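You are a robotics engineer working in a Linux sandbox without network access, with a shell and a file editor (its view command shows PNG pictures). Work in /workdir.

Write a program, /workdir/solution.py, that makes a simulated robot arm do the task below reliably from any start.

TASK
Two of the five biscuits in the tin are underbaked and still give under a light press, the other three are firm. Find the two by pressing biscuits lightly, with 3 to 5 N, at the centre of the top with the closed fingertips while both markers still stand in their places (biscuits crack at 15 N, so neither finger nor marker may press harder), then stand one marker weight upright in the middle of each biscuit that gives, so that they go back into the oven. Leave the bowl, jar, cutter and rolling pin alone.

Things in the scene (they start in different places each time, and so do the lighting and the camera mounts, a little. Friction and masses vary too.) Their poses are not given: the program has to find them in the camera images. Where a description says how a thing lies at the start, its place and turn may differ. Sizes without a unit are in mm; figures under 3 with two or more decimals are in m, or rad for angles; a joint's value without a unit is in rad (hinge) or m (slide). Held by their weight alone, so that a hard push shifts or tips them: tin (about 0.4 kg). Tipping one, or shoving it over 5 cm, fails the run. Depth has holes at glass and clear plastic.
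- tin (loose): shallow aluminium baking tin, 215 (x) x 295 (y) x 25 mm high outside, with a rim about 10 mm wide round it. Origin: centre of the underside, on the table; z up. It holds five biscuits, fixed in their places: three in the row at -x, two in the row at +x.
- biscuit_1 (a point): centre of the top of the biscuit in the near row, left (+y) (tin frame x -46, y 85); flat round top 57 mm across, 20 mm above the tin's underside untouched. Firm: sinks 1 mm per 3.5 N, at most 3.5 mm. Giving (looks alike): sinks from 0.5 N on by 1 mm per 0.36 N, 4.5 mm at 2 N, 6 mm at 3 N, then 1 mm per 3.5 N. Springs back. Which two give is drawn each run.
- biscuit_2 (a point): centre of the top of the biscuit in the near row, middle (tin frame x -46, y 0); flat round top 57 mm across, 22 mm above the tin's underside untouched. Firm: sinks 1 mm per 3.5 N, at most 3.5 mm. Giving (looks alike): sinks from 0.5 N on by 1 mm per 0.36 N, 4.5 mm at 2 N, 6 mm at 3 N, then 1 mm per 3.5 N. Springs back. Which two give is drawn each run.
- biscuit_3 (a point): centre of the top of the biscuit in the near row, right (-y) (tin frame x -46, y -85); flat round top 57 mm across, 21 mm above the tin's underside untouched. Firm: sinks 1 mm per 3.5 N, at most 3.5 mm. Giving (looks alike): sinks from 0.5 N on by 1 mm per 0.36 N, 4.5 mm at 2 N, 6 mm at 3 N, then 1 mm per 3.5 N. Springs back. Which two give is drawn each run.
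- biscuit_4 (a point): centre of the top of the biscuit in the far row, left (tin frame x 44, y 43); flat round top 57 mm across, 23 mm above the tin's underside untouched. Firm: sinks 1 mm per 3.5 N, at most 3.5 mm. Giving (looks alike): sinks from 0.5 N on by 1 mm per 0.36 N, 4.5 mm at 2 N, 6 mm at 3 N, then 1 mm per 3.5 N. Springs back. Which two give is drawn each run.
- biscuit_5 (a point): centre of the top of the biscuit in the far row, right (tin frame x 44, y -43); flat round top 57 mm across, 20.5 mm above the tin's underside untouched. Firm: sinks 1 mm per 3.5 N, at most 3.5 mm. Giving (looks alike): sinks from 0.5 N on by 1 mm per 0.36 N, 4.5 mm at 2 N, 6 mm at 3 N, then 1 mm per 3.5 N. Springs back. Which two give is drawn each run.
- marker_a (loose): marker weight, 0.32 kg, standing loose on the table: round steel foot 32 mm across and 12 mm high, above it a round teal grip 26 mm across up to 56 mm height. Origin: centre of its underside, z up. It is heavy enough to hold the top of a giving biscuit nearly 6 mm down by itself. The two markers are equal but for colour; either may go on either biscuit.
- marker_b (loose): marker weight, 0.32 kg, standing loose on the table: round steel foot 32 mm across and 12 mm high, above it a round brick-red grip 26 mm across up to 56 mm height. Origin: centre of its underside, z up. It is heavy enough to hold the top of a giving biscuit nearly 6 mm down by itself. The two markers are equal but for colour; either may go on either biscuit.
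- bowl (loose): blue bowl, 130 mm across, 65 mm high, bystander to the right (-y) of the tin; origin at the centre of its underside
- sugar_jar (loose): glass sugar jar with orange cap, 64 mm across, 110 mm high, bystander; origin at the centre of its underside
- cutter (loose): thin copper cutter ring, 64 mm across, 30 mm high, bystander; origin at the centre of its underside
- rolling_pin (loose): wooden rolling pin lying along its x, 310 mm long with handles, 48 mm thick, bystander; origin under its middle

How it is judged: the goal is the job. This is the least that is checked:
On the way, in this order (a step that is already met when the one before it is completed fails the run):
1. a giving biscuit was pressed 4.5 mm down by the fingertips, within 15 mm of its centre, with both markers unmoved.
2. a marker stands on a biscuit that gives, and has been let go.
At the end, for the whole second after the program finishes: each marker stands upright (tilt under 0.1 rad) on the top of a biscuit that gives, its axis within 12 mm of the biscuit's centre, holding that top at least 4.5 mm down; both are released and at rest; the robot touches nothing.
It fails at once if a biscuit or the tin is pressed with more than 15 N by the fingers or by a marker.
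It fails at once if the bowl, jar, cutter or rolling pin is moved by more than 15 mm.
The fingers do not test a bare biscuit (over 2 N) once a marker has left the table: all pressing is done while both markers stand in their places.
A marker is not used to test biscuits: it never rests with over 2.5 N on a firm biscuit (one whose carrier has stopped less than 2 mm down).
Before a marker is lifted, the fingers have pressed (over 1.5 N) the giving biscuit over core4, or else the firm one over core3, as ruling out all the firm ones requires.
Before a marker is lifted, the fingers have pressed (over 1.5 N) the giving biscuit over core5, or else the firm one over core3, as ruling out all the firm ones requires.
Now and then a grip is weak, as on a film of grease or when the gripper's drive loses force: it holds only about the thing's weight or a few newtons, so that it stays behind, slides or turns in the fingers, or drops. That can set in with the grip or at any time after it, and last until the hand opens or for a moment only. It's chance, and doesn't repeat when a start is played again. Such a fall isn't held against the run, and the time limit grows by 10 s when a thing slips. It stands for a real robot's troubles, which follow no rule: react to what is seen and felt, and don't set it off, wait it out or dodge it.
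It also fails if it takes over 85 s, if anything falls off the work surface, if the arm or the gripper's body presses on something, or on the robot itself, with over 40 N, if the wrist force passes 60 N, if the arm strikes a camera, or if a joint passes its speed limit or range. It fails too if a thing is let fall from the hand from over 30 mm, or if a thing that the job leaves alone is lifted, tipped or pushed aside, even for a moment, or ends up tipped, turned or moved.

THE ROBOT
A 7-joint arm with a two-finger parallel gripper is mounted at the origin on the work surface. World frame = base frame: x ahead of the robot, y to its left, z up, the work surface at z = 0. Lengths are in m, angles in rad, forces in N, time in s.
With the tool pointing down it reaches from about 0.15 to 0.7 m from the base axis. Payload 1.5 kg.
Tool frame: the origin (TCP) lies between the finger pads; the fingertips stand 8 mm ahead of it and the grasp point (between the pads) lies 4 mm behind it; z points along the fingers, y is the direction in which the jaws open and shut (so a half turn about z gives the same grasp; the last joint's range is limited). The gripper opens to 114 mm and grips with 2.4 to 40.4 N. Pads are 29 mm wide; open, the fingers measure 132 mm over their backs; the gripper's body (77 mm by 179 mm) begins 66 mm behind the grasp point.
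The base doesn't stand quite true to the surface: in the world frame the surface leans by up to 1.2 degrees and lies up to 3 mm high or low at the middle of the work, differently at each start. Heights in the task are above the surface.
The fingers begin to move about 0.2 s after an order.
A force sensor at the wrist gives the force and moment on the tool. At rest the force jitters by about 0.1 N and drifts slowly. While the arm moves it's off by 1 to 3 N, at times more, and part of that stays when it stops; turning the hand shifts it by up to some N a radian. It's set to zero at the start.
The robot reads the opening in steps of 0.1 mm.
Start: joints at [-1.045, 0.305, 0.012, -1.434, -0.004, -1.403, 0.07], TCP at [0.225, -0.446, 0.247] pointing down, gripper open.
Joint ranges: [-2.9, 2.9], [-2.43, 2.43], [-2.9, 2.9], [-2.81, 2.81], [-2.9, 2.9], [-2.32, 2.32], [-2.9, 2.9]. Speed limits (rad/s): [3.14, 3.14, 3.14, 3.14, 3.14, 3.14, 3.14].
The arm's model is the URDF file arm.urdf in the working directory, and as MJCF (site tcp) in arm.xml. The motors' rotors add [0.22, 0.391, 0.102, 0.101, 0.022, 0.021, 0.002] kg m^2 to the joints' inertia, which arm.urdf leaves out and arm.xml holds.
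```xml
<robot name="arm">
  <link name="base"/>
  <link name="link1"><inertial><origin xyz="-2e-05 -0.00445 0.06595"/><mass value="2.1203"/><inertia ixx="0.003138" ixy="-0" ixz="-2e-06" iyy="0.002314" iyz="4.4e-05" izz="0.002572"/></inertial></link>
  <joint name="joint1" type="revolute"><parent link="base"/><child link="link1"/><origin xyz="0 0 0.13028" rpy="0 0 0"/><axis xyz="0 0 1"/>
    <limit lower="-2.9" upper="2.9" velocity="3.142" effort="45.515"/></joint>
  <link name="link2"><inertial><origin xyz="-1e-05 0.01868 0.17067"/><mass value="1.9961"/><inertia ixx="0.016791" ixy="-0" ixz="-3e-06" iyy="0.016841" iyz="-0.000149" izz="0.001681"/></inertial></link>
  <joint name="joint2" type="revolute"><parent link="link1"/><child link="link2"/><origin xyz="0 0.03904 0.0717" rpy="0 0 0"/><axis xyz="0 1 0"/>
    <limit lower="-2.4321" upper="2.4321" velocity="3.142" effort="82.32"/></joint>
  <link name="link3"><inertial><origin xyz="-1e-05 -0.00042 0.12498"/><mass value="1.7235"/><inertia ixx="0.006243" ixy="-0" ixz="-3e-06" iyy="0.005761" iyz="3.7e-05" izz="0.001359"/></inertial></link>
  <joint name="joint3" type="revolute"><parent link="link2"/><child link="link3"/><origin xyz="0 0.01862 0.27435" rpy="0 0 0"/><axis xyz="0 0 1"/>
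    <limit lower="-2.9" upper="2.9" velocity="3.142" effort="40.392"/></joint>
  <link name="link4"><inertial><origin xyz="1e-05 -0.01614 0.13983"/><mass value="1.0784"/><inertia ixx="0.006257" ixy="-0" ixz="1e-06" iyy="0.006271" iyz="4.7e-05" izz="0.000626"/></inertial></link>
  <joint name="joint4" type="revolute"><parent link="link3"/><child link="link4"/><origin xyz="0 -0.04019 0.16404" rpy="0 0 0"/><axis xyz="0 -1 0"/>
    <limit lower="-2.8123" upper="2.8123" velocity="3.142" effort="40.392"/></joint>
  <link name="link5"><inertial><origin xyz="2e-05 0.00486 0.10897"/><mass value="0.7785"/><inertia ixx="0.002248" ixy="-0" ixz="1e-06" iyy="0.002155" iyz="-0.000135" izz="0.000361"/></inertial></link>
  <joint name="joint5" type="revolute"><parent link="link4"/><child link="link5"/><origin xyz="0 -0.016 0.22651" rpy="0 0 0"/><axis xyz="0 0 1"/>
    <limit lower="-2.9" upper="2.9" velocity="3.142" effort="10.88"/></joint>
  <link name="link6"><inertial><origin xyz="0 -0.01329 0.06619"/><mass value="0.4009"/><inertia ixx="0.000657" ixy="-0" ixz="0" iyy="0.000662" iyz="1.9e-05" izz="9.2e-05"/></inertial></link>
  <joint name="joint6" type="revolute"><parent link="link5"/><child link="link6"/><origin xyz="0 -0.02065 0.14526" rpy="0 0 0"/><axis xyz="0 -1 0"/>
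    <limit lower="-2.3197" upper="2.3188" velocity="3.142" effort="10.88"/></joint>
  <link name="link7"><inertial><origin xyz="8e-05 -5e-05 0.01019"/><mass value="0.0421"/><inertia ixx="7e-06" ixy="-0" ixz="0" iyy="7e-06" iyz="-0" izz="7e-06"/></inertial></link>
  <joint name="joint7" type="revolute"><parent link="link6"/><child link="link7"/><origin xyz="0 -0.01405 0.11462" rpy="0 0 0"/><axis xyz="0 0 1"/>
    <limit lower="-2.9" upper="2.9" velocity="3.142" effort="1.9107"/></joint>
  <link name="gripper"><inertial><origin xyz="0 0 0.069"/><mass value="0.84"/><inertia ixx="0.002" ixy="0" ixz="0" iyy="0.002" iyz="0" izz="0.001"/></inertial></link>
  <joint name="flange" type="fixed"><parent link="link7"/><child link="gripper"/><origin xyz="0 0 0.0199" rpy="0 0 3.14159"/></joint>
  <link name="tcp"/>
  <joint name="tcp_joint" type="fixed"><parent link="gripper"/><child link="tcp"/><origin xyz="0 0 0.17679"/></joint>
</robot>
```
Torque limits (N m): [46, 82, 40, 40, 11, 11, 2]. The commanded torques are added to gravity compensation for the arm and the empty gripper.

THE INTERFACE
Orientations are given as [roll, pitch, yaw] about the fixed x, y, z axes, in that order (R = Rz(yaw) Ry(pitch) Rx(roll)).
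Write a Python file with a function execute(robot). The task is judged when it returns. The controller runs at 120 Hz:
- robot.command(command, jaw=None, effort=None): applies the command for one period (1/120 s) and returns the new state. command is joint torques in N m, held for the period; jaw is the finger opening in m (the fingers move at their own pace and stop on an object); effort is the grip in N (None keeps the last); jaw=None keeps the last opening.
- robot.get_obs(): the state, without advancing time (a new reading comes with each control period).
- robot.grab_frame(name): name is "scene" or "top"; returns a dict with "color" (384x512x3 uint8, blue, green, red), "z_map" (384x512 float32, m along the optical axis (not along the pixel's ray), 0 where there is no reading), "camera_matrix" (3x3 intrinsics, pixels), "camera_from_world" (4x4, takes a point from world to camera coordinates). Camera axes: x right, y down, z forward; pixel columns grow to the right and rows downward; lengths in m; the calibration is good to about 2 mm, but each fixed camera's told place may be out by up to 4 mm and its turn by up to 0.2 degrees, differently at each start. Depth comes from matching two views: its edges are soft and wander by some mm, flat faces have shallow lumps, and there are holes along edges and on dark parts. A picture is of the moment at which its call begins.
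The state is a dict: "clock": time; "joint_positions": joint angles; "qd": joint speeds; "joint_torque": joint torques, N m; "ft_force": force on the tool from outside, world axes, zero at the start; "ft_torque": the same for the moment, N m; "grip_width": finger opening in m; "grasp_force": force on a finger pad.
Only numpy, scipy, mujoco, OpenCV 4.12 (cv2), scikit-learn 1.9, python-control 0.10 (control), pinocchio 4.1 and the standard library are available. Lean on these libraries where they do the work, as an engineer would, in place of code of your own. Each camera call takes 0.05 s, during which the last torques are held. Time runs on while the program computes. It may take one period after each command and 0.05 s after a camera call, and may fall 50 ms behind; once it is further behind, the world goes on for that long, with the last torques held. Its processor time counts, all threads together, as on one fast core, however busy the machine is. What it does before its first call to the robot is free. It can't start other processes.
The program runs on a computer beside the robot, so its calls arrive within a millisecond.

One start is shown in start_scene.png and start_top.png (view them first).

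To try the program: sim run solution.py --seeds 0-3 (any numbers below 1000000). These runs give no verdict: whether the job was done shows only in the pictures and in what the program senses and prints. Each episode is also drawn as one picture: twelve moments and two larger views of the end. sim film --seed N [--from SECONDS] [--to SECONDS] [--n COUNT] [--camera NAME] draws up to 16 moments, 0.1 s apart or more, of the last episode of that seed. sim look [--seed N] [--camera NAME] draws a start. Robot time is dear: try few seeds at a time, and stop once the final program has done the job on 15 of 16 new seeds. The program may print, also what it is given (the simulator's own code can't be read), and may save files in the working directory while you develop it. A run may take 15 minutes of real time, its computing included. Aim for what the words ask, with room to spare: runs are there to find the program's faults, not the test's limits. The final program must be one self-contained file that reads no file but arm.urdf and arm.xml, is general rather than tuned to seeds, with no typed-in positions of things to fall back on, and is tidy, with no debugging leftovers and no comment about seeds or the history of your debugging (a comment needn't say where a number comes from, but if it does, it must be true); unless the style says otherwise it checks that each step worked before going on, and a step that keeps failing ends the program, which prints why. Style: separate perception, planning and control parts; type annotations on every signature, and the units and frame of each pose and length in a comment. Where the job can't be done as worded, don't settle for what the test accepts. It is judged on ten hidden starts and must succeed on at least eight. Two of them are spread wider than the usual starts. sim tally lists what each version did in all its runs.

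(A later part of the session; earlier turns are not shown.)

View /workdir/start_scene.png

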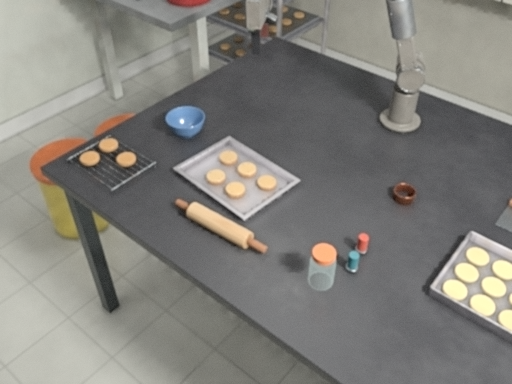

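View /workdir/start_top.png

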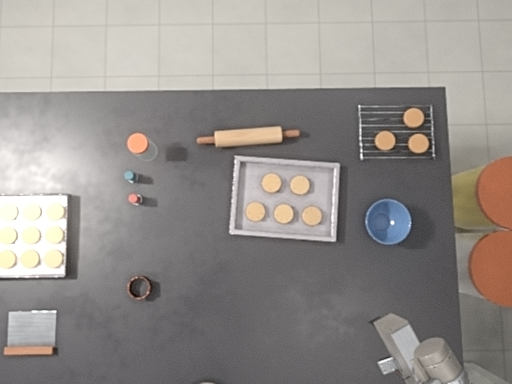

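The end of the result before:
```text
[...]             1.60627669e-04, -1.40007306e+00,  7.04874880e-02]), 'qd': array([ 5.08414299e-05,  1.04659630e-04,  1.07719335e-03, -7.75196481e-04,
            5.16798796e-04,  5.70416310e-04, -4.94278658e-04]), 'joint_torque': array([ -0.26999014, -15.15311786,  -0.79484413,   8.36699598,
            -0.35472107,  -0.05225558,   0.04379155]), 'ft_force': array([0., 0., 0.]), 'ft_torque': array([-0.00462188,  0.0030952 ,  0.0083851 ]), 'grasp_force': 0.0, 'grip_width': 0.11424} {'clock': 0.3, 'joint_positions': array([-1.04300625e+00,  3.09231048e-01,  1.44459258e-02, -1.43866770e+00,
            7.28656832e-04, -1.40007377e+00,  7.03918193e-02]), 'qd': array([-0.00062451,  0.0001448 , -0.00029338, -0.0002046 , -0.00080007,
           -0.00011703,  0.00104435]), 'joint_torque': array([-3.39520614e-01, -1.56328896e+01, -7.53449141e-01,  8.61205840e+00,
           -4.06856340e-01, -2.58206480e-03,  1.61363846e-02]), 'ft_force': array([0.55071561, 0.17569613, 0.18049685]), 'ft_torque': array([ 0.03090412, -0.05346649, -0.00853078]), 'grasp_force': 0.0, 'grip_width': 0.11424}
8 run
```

```bash
cd /workdir; cat > dev/view.py <<'E'
import numpy as np,pickle,cv2,glob
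np.set_printoptions(precision=4,suppress=True)
H="963907 20caac d177e6 484f49 245d14 a1233e d38a4f f23bde".split()
D=[pickle.load(open(f'data/g_{h}.pkl','rb'))[1] for h in H]
for n in("top","scene"):
    ims=[d[0][n]['color'] for d in D]
    cv2.imwrite(f'dev/{n}.png',np.vstack([np.hstack(ims[:3]),np.hstack(ims[3:6]),np.hstack(ims[6:]+[ims[0]*0])]))
    print(D[0][0][n]['camera_matrix']);
    for d in D[:3]: print(np.linalg.inv(d[0][n]['camera_from_world']))
def cloud(f):
    K=f['camera_matrix'];z=f['z_map'];v,u=np.indices(z.shape)
    P=np.stack([(u-K[0,2])/K[0,0]*z,(v-K[1,2])/K[1,1]*z,z],-1);T=np.linalg.inv(f['camera_from_world'])
    return P@T[:3,:3].T+T[:3,3]
out=[]
for n in("top","scene"):
    f=D[0][0][n];P=cloud(f)
    im=cv2.applyColorMap(np.clip((P[...,2]+.015)/.08*255,0,255).astype(np.uint8),cv2.COLORMAP_TURBO);im[f['z_map']==0]=0
    out.append(np.hstack([cv2.resize(x[80:330,100:420],None,fx=3,fy=3,interpolation=0) for x in (f['color'],im)]))
    print(np.median(np.abs(D[0][0][n]['z_map']-D[0][1][n]['z_map'])))
cv2.imwrite('dev/d.png',np.vstack(out))
E
python3 dev/view.py
```

View /workdir/dev/top.png

View /workdir/dev/scene.png

View /workdir/dev/d.png

```text
[[396.3591   0.     247.3497]
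 [  0.     396.3591 196.5476]
 [  0.       0.       1.    ]]
[[-0.0059 -0.9908  0.1351  0.463 ]
 [-0.9999  0.0071  0.0081 -0.1298]
 [-0.009  -0.1351 -0.9908  1.18  ]
 [ 0.      0.      0.      1.    ]]
[[-0.0201 -0.9916  0.1278  0.4675]
 [-0.9998  0.02   -0.0017 -0.1055]
 [-0.0009 -0.1278 -0.9918  1.2025]
 [ 0.      0.      0.      1.    ]]
[[ 0.0147 -0.9897  0.1424  0.4531]
 [-0.9998 -0.0165 -0.0114 -0.1056]
 [ 0.0136 -0.1422 -0.9897  1.2022]
 [ 0.      0.      0.      1.    ]]
[[520.1878   0.     264.2432]
 [  0.     520.1878 187.8838]
 [  0.       0.       1.    ]]
[[-0.6142  0.5324 -0.5825  1.4806]
 [ 0.789   0.4291 -0.4398  0.5595]
 [ 0.0158 -0.7297 -0.6836  1.0714]
 [ 0.      0.      0.      1.    ]]
[[-0.596   0.5258 -0.6069  1.499 ]
 [ 0.8029  0.4045 -0.4379  0.5505]
 [ 0.0152 -0.7483 -0.6632  1.0097]
 [ 0.      0.      0.      1.    ]]
[[-0.6055  0.5456 -0.5793  1.4965]
 [ 0.7957  0.406  -0.4494  0.5613]
 [-0.01   -0.7331 -0.68    1.0612]
 [ 0.      0.      0.      1.    ]]
0.002996087
0.005117178
```

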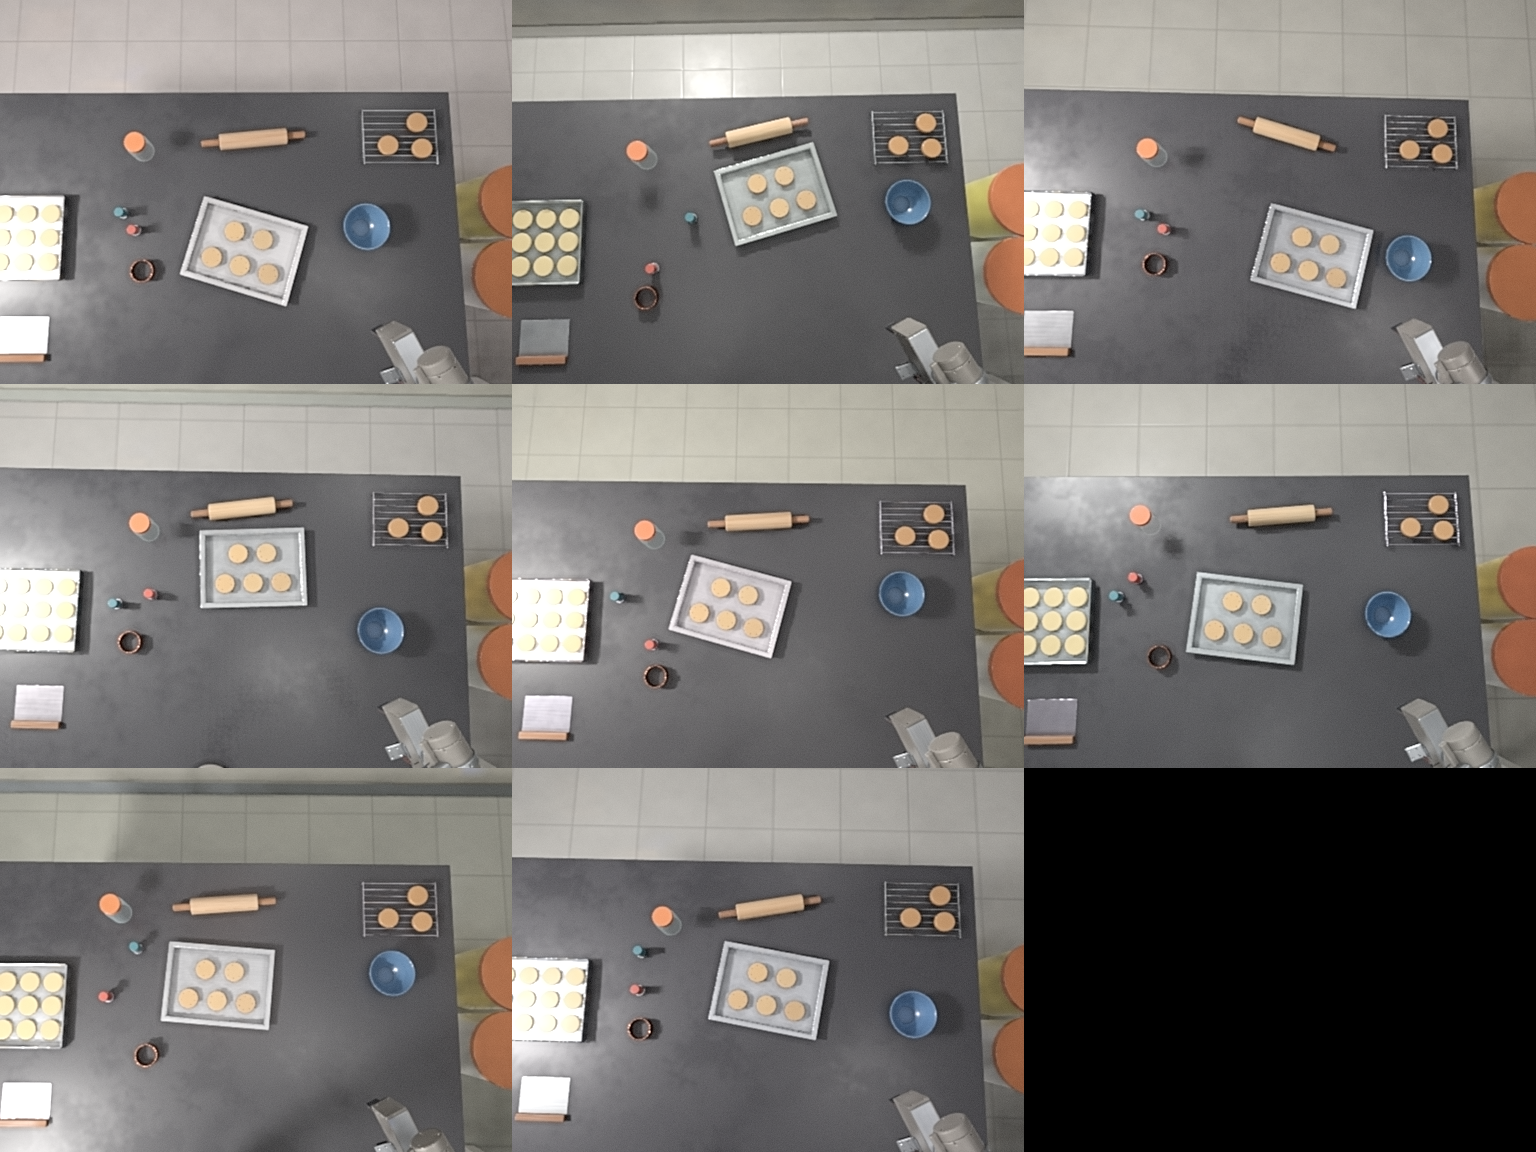

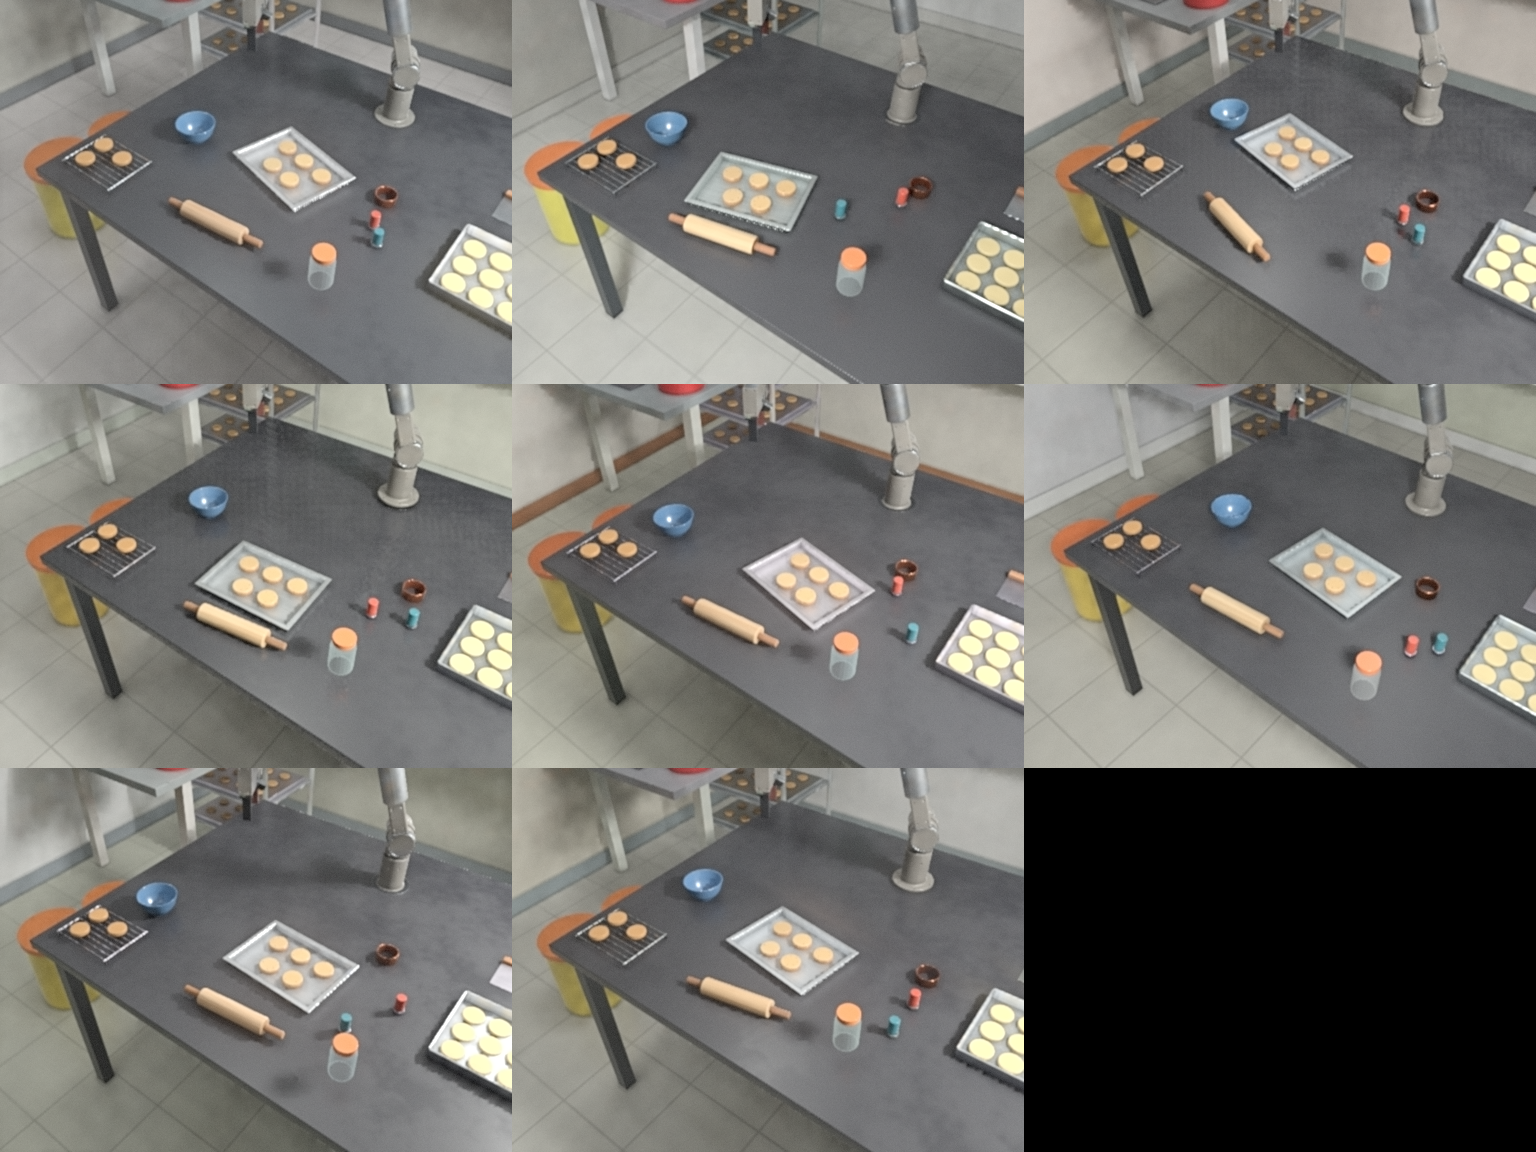

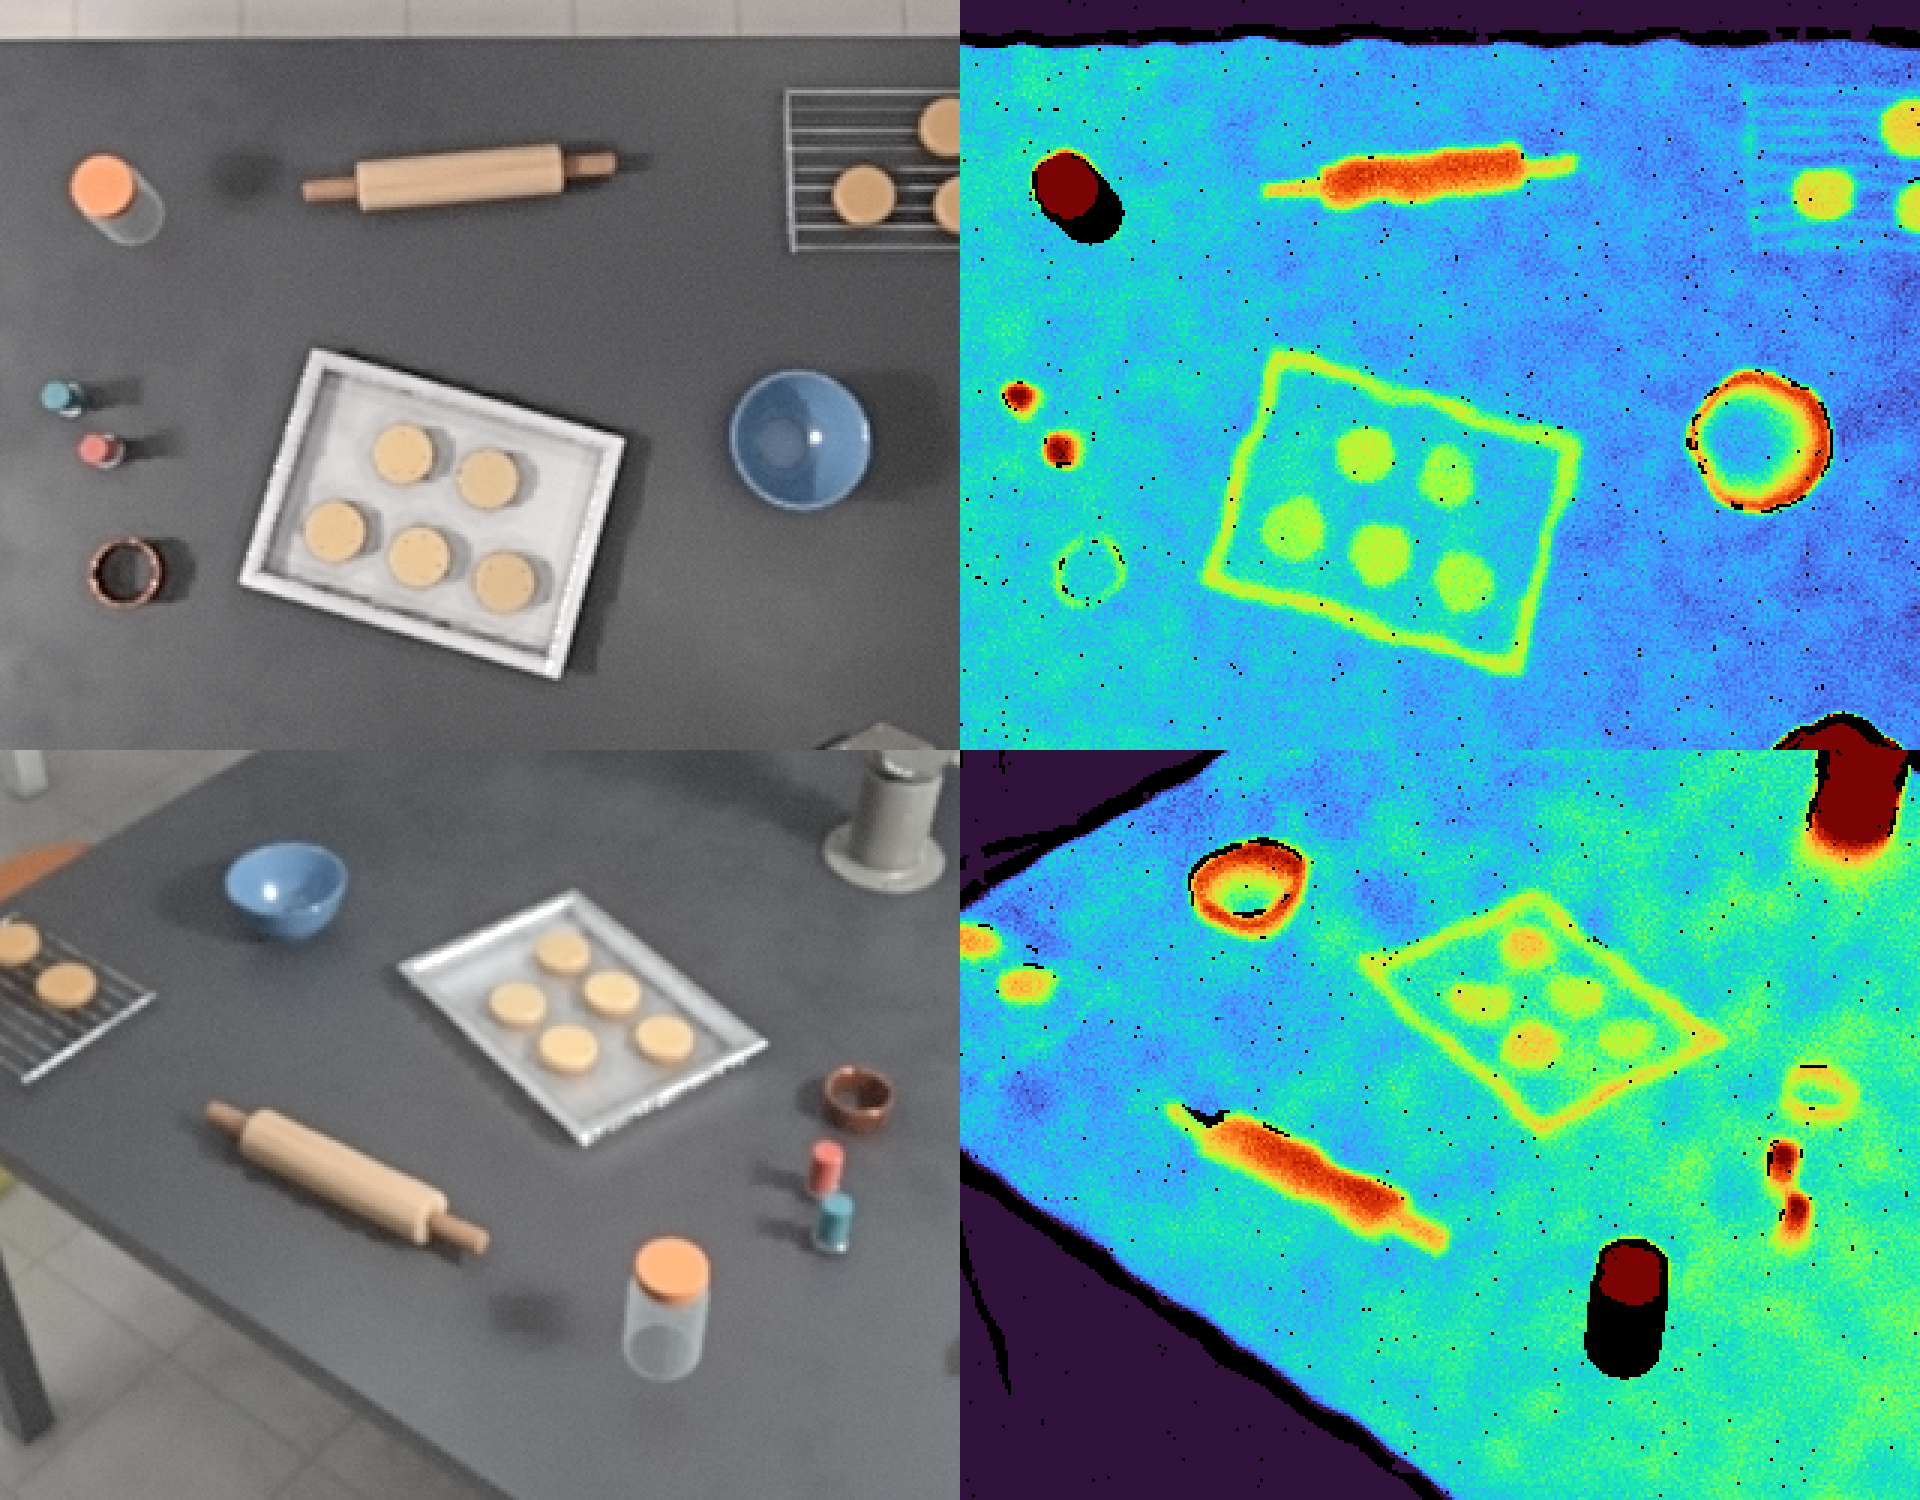

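```bash
cd /workdir; cat > dev/view2.py <<'E'
exec(open('dev/view.py').read().split('for n in')[0])
import mujoco
m=mujoco.MjModel.from_xml_path('arm.xml');d=mujoco.MjData(m);d.qpos[:]=[-1.045, 0.305, 0.012, -1.434, -0.004, -1.403, 0.07];mujoco.mj_forward(m,d)
print(d.site_xpos,d.site_xmat.reshape(3,3));M=np.zeros((7,7));mujoco.mj_fullM(m,M,d.qM) if hasattr(d,'qM') else 0;print(M)
rows=[]
for dd in D[:8:2]:
  r=[]
  for n,(a,b,c,e) in(("top",(100,300,80,330)),("scene",(120,320,220,470))):
    im=np.mean([f[n]['color'] for f in dd],0).astype(np.uint8)[a:b,c:e]
    h=cv2.cvtColor(im,cv2.COLOR_BGR2HSV);h2=h.copy();h2[...,0]=(h[...,0].astype(int)*4)%180;h2[...,2]=np.clip(h[...,1].astype(int)*2,0,255);h2[...,1]=255
    r+=[im,cv2.cvtColor(h2,cv2.COLOR_HSV2BGR)]
  rows.append(np.hstack(r))
cv2.imwrite('dev/d.png',cv2.resize(np.vstack(rows),None,fx=2,fy=2,interpolation=0))
for dd in D:
  for n in("top","scene"):
    im=np.mean([f[n]['color'] for f in dd],0).astype(np.uint8);h=cv2.cvtColor(im,cv2.COLOR_BGR2HSV)
    N,l,s,c=cv2.connectedComponentsWithStats((h[...,1]>60).astype(np.uint8))
    print(n,[(tuple(c[i].astype(int).tolist()),int(s[i,4]),np.median(h[l==i],0).astype(int).tolist()) for i in range(1,N) if 40<s[i,4]<600 and 80<c[i,0]<430 and c[i,1]>100][:12])
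E
python3 dev/view2.py 2>&1 | cut -c1-600 | head -40
```

View /workdir/dev/d.png

```text
[[ 0.2255 -0.4462  0.2464]] [[ 0.451  -0.8925 -0.0005]
 [-0.8925 -0.451   0.0002]
 [-0.0004  0.0004 -1.    ]]
Traceback (most recent call last):
  File "/workdir/dev/view2.py", line 4, in <module>
    print(d.site_xpos,d.site_xmat.reshape(3,3));M=np.zeros((7,7));mujoco.mj_fullM(m,M,d.qM) if hasattr(d,'qM') else 0;print(M)
                                                                  ~~~~~~~~~~~~~~~^^^^^^^^^^
TypeError: mj_fullM(): incompatible function arguments. The following argument types are supported:
    1. (m: mujoco._structs.MjModel, d: mujoco._structs.MjData, dst: typing.Annotated[numpy.typing.NDArray[numpy.float64], "[m, n]", "flags.writeable", "flags.c_contiguous"]) -> None

Invoked with: <mujoco._structs.MjModel object at 0x7f552b129c70>, array([[0., 0., 0., 0., 0., 0., 0.],
       [0., 0., 0., 0., 0., 0., 0.],
       [0., 0., 0., 0., 0., 0., 0.],
       [0., 0., 0., 0., 0., 0., 0.],
       [0., 0., 0., 0., 0., 0., 0.],
       [0., 0., 0., 0., 0., 0., 0.],
       [0., 0., 0., 0., 0., 0., 0.]]), array([ 0.8455,  1.6479, -0.0534,  0.458 ,  0.0825,  0.4405,  0.4604,
        0.0088, -0.3287,  0.0081,  0.0626, -0.0165,  0.0858,  0.0183,
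        0.0992,  0.0614, -0.0012,  0.0524,  0.0178,  0.0323,  0.0071,
        0.0032, -0.    ,  0.0002,  0.    , -0.001 , -0.    , -0.001 ])
```

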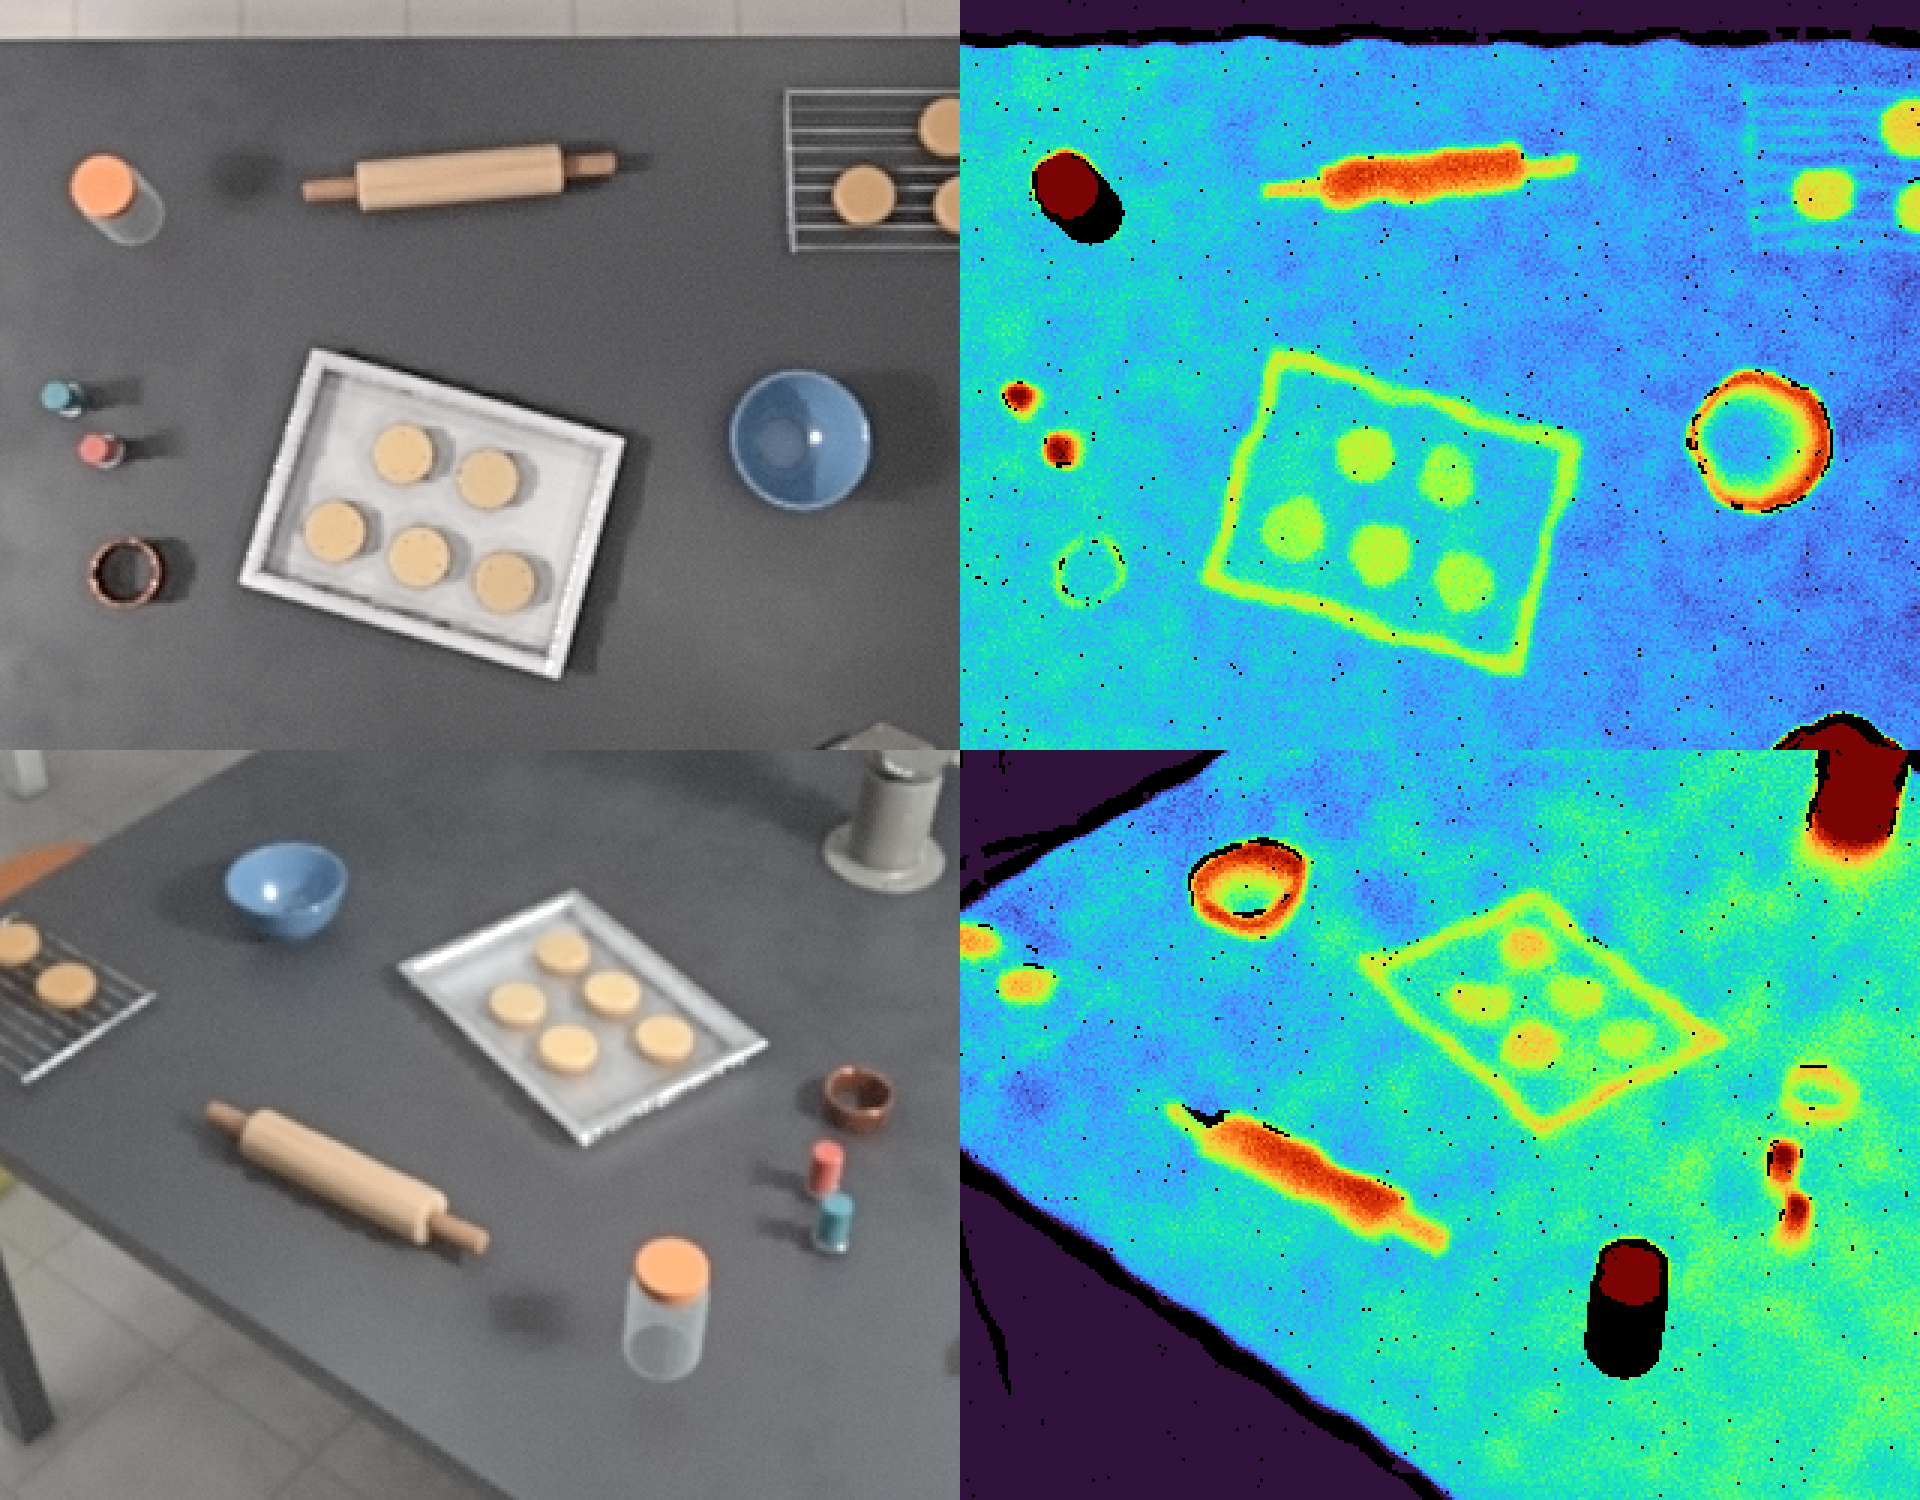

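```bash
cd /workdir; sed -i "s/mujoco.mj_fullM(m,M,d.qM) if hasattr(d,'qM') else 0/mujoco.mj_fullM(m,d,M)/" dev/view2.py; python3 dev/view2.py 2>&1 | cut -c1-600 | head -40
```

View /workdir/dev/d.png

```text
[[ 0.2255 -0.4462  0.2464]] [[ 0.451  -0.8925 -0.0005]
 [-0.8925 -0.451   0.0002]
 [-0.0004  0.0004 -1.    ]]
[[ 0.8455 -0.0534  0.4405  0.0081  0.0992  0.0071 -0.001 ]
 [-0.0534  1.6479  0.0825 -0.3287  0.0183  0.0323 -0.    ]
 [ 0.4405  0.0825  0.458   0.0088  0.0858  0.0178 -0.001 ]
 [ 0.0081 -0.3287  0.0088  0.4604 -0.0165  0.0524  0.    ]
 [ 0.0992  0.0183  0.0858 -0.0165  0.0626 -0.0012  0.0002]
 [ 0.0071  0.0323  0.0178  0.0524 -0.0012  0.0614 -0.    ]
 [-0.001  -0.     -0.001   0.      0.0002 -0.      0.0032]]
top [((416, 122), 444, [14, 95, 194]), ((133, 141), 440, [11, 118, 250]), ((387, 144), 438, [15, 95, 201]), ((421, 147), 467, [15, 98, 199]), ((120, 211), 55, [95, 71, 181]), ((234, 231), 274, [17, 85, 233]), ((131, 229), 108, [3, 93, 195]), ((262, 239), 240, [17, 79, 225]), ((212, 256), 286, [17, 84, 231]), ((239, 265), 262, [17, 82, 232]), ((143, 270), 188, [7, 90, 61]), ((267, 273), 263, [17, 82, 221])]
scene [((105, 121), 464, [11, 113, 163]), ((287, 148), 177, [18, 76, 233]), ((302, 161), 211, [18, 76, 246]), ((272, 165), 172, [19, 73, 238]), ((320, 176), 229, [18, 78, 246]), ((288, 180), 232, [18, 78, 247]), ((385, 196), 369, [7, 99, 99]), ((374, 217), 189, [3, 101, 177]), ((95, 221), 174, [26, 80, 135]), ((378, 236), 140, [95, 86, 152]), ((323, 252), 504, [12, 117, 253])]
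top [((413, 122), 425, [15, 97, 207]), ((385, 145), 409, [15, 94, 211]), ((418, 147), 434, [15, 101, 205]), ((124, 150), 413, [10, 115, 247]), ((271, 176), 244, [18, 77, 230]), ((244, 184), 265, [17, 81, 235]), ((293, 200), 263, [17, 82, 222]), ((266, 208), 244, [18, 81, 232]), ((240, 216), 264, [17, 85, 224]), ((177, 217), 53, [94, 71, 163]), ((137, 268), 117, [3, 94, 173]), ((134, 297), 222, [8, 80, 62])]
scene [((95, 125), 491, [11, 115, 193]), ((113, 160), 339, [16, 90, 213]), ((220, 174), 222, [18, 82, 232]), ((246, 181), 242, [18, 82, 240]), ((273, 188), 259, [18, 85, 234]), ((220, 197), 258, [18, 79, 239]), ((248, 204), 304, [18, 85, 243]), ((328, 207), 190, [95, 91, 151]), ((87, 225), 203, [28, 89, 178]), ((341, 257), 582, [11, 124, 252])]
top [((413, 128), 429, [14, 97, 191]), ((122, 147), 418, [11, 114, 253]), ((385, 149), 418, [14, 96, 200]), ((417, 153), 444, [14, 98, 194]), ((138, 228), 113, [3, 91, 182]), ((277, 236), 266, [17, 86, 223]), ((304, 244), 229, [17, 80, 218]), ((130, 264), 186, [6, 94, 46]), ((256, 262), 278, [16, 86, 219]), ((283, 269), 250, [17, 83, 224]), ((311, 277), 257, [16, 83, 212])]
scene [((111, 128), 498, [11, 114, 163]), ((258, 156), 407, [18, 79, 239]), ((402, 201), 377, [7, 115, 77]), ((379, 212), 208, [3, 108, 192]), ((105, 227), 247, [24, 94, 128]), ((394, 232), 167, [94, 89, 164]), ((353, 252), 527, [13, 119, 254])]
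top [((427, 121), 447, [15, 94, 206]), ((139, 138), 403, [11, 106, 254]), ((398, 143), 423, [15, 92, 209]), ((238, 169), 256, [17, 83, 246]), ((266, 168), 215, [17, 78, 238]), ((225, 199), 247, [17, 83, 244]), ((252, 198), 231, [18, 81, 240]), ((280, 197), 236, [17, 82, 230]), ((148, 209), 99, [3, 95, 208]), ((130, 258), 186, [7, 91, 55])]
scene [((107, 124), 553, [11, 121, 166]), ((248, 180), 249, [18, 84, 244]), ((271, 191), 274, [19, 81, 254]), ((242, 203), 265, [19, 78, 254]), ((296, 202), 283, [19, 81, 254]), ((412, 206), 457, [8, 109, 104]), ((266, 214), 315, [20, 81, 254]), ((372, 222), 223, [4, 105, 193]), ((99, 223), 235, [22, 95, 138]), ((412, 232), 158, [93, 89, 163]), ((344, 253), 527, [14, 114, 254])]
top [((421, 129), 428, [14, 94, 201]), ((132, 145), 401, [10, 111, 254]), ((392, 151), 422, [14, 93, 205]), ((425, 155), 456, [15, 97, 202]), ((209, 203), 262, [17, 83, 246]), ((235, 210), 218, [17, 79, 238]), ((187, 228), 267, [17, 82, 245]), ((214, 236), 255, [17, 81, 239]), ((241, 243), 250, [16, 81, 231]), ((137, 260), 109, [3, 93, 197]), ((144, 291), 184, [8, 87, 58])]
scene [((97, 130), 443, [10, 113, 159]), ((287, 177), 232, [17, 80, 244]), ((390, 191), 576, [7, 108, 116]), ((305, 191), 263, [18, 77, 254]), ((273, 197), 235, [18, 76, 253]), ((325, 206), 282, [18, 79, 254]), ((292, 212), 300, [18, 78, 254]), ((90, 229), 295, [24, 92, 137]), ((399, 247), 140, [95, 85, 172]), ((333, 258), 514, [11, 114, 254])]
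top [((414, 120), 421, [15, 92, 203]), ((116, 131), 360, [9, 102, 254]), ((386, 143), 404, [15, 88, 209]), ((419, 146), 437, [15, 93, 205]), ((109, 193), 113, [3, 93, 186]), ((92, 212), 68, [95, 72, 154]), ((208, 217), 247, [18, 83, 236]), ((237, 220), 211, [18, 77, 230]), ((190, 245), 258, [17, 84, 230]), ((218, 249), 232, [18, 82, 226]), ((247, 252), 241, [17, 82, 217]), ((128, 273), 77, [7, 90, 47])]
scene [((110, 120), 543, [10, 124, 164]), ((126, 157), 349, [15, 92, 198]), ((299, 167), 206, [18, 83, 226]), ((319, 180), 218, [18, 81, 236]), ((288, 187), 233, [18, 79, 239]), ((341, 194), 229, [18, 83, 240]), ((310, 201), 273, [18, 82, 245]), ((402, 204), 388, [8, 113, 71]), ((98, 220), 242, [24, 98, 156]), ((387, 259), 235, [3, 111, 203]), ((415, 257), 176, [94, 87, 164]), ((343, 278), 598, [11, 111, 254])]
top [((417, 127), 466, [15, 95, 198]), ((109, 135), 434, [11, 119, 247]), ((387, 149), 430, [14, 93, 203]), ((421, 153), 471, [15, 98, 202]), ((134, 178), 51, [95, 71, 178]), ((205, 201), 246, [17, 83, 240]), ((233, 203), 214, [17, 77, 238]), ((188, 229), 261, [17, 82, 242]), ((104, 227), 120, [3, 97, 193]), ((216, 232), 231, [17, 79, 243]), ((245, 234), 230, [16, 79, 234]), ((147, 286), 179, [8, 84, 69])]
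scene [((99, 123), 551, [12, 118, 171]), ((278, 176), 212, [17, 79, 248]), ((386, 186), 348, [8, 95, 78]), ((299, 188), 234, [18, 77, 254]), ((268, 198), 226, [18, 76, 253]), ((322, 202), 254, [18, 80, 254]), ((291, 211), 281, [18, 81, 253]), ((90, 224), 217, [25, 90, 125]), ((400, 233), 178, [3, 106, 161]), ((345, 251), 72, [94, 71, 174]), ((344, 275), 561, [12, 117, 253])]
top [((427, 127), 464, [14, 99, 184]), ((149, 147), 421, [10, 114, 243]), ((398, 149), 436, [14, 96, 191]), ((128, 182), 65, [96, 71, 106]), ((245, 204), 262, [17, 85, 225]), ((273, 209), 220, [17, 79, 220]), ((123, 220), 98, [2, 89, 193]), ((226, 231), 262, [16, 84, 224]), ((253, 236), 234, [17, 82, 222]), ((282, 242), 247, [16, 83, 209]), ((122, 260), 93, [6, 112, 45]), ((137, 260), 61, [6, 113, 37])]
scene [((106, 128), 460, [11, 113, 160]), ((123, 163), 363, [15, 93, 200]), ((270, 161), 205, [17, 81, 236]), ((289, 173), 232, [18, 80, 250]), ((257, 181), 208, [18, 77, 248]), ((310, 187), 251, [17, 82, 250]), ((277, 194), 268, [18, 81, 252]), ((414, 208), 326, [7, 85, 80]), ((402, 228), 238, [3, 107, 170]), ((99, 229), 239, [25, 89, 138]), ((336, 245), 536, [13, 116, 253]), ((381, 256), 156, [94, 85, 153])]
```

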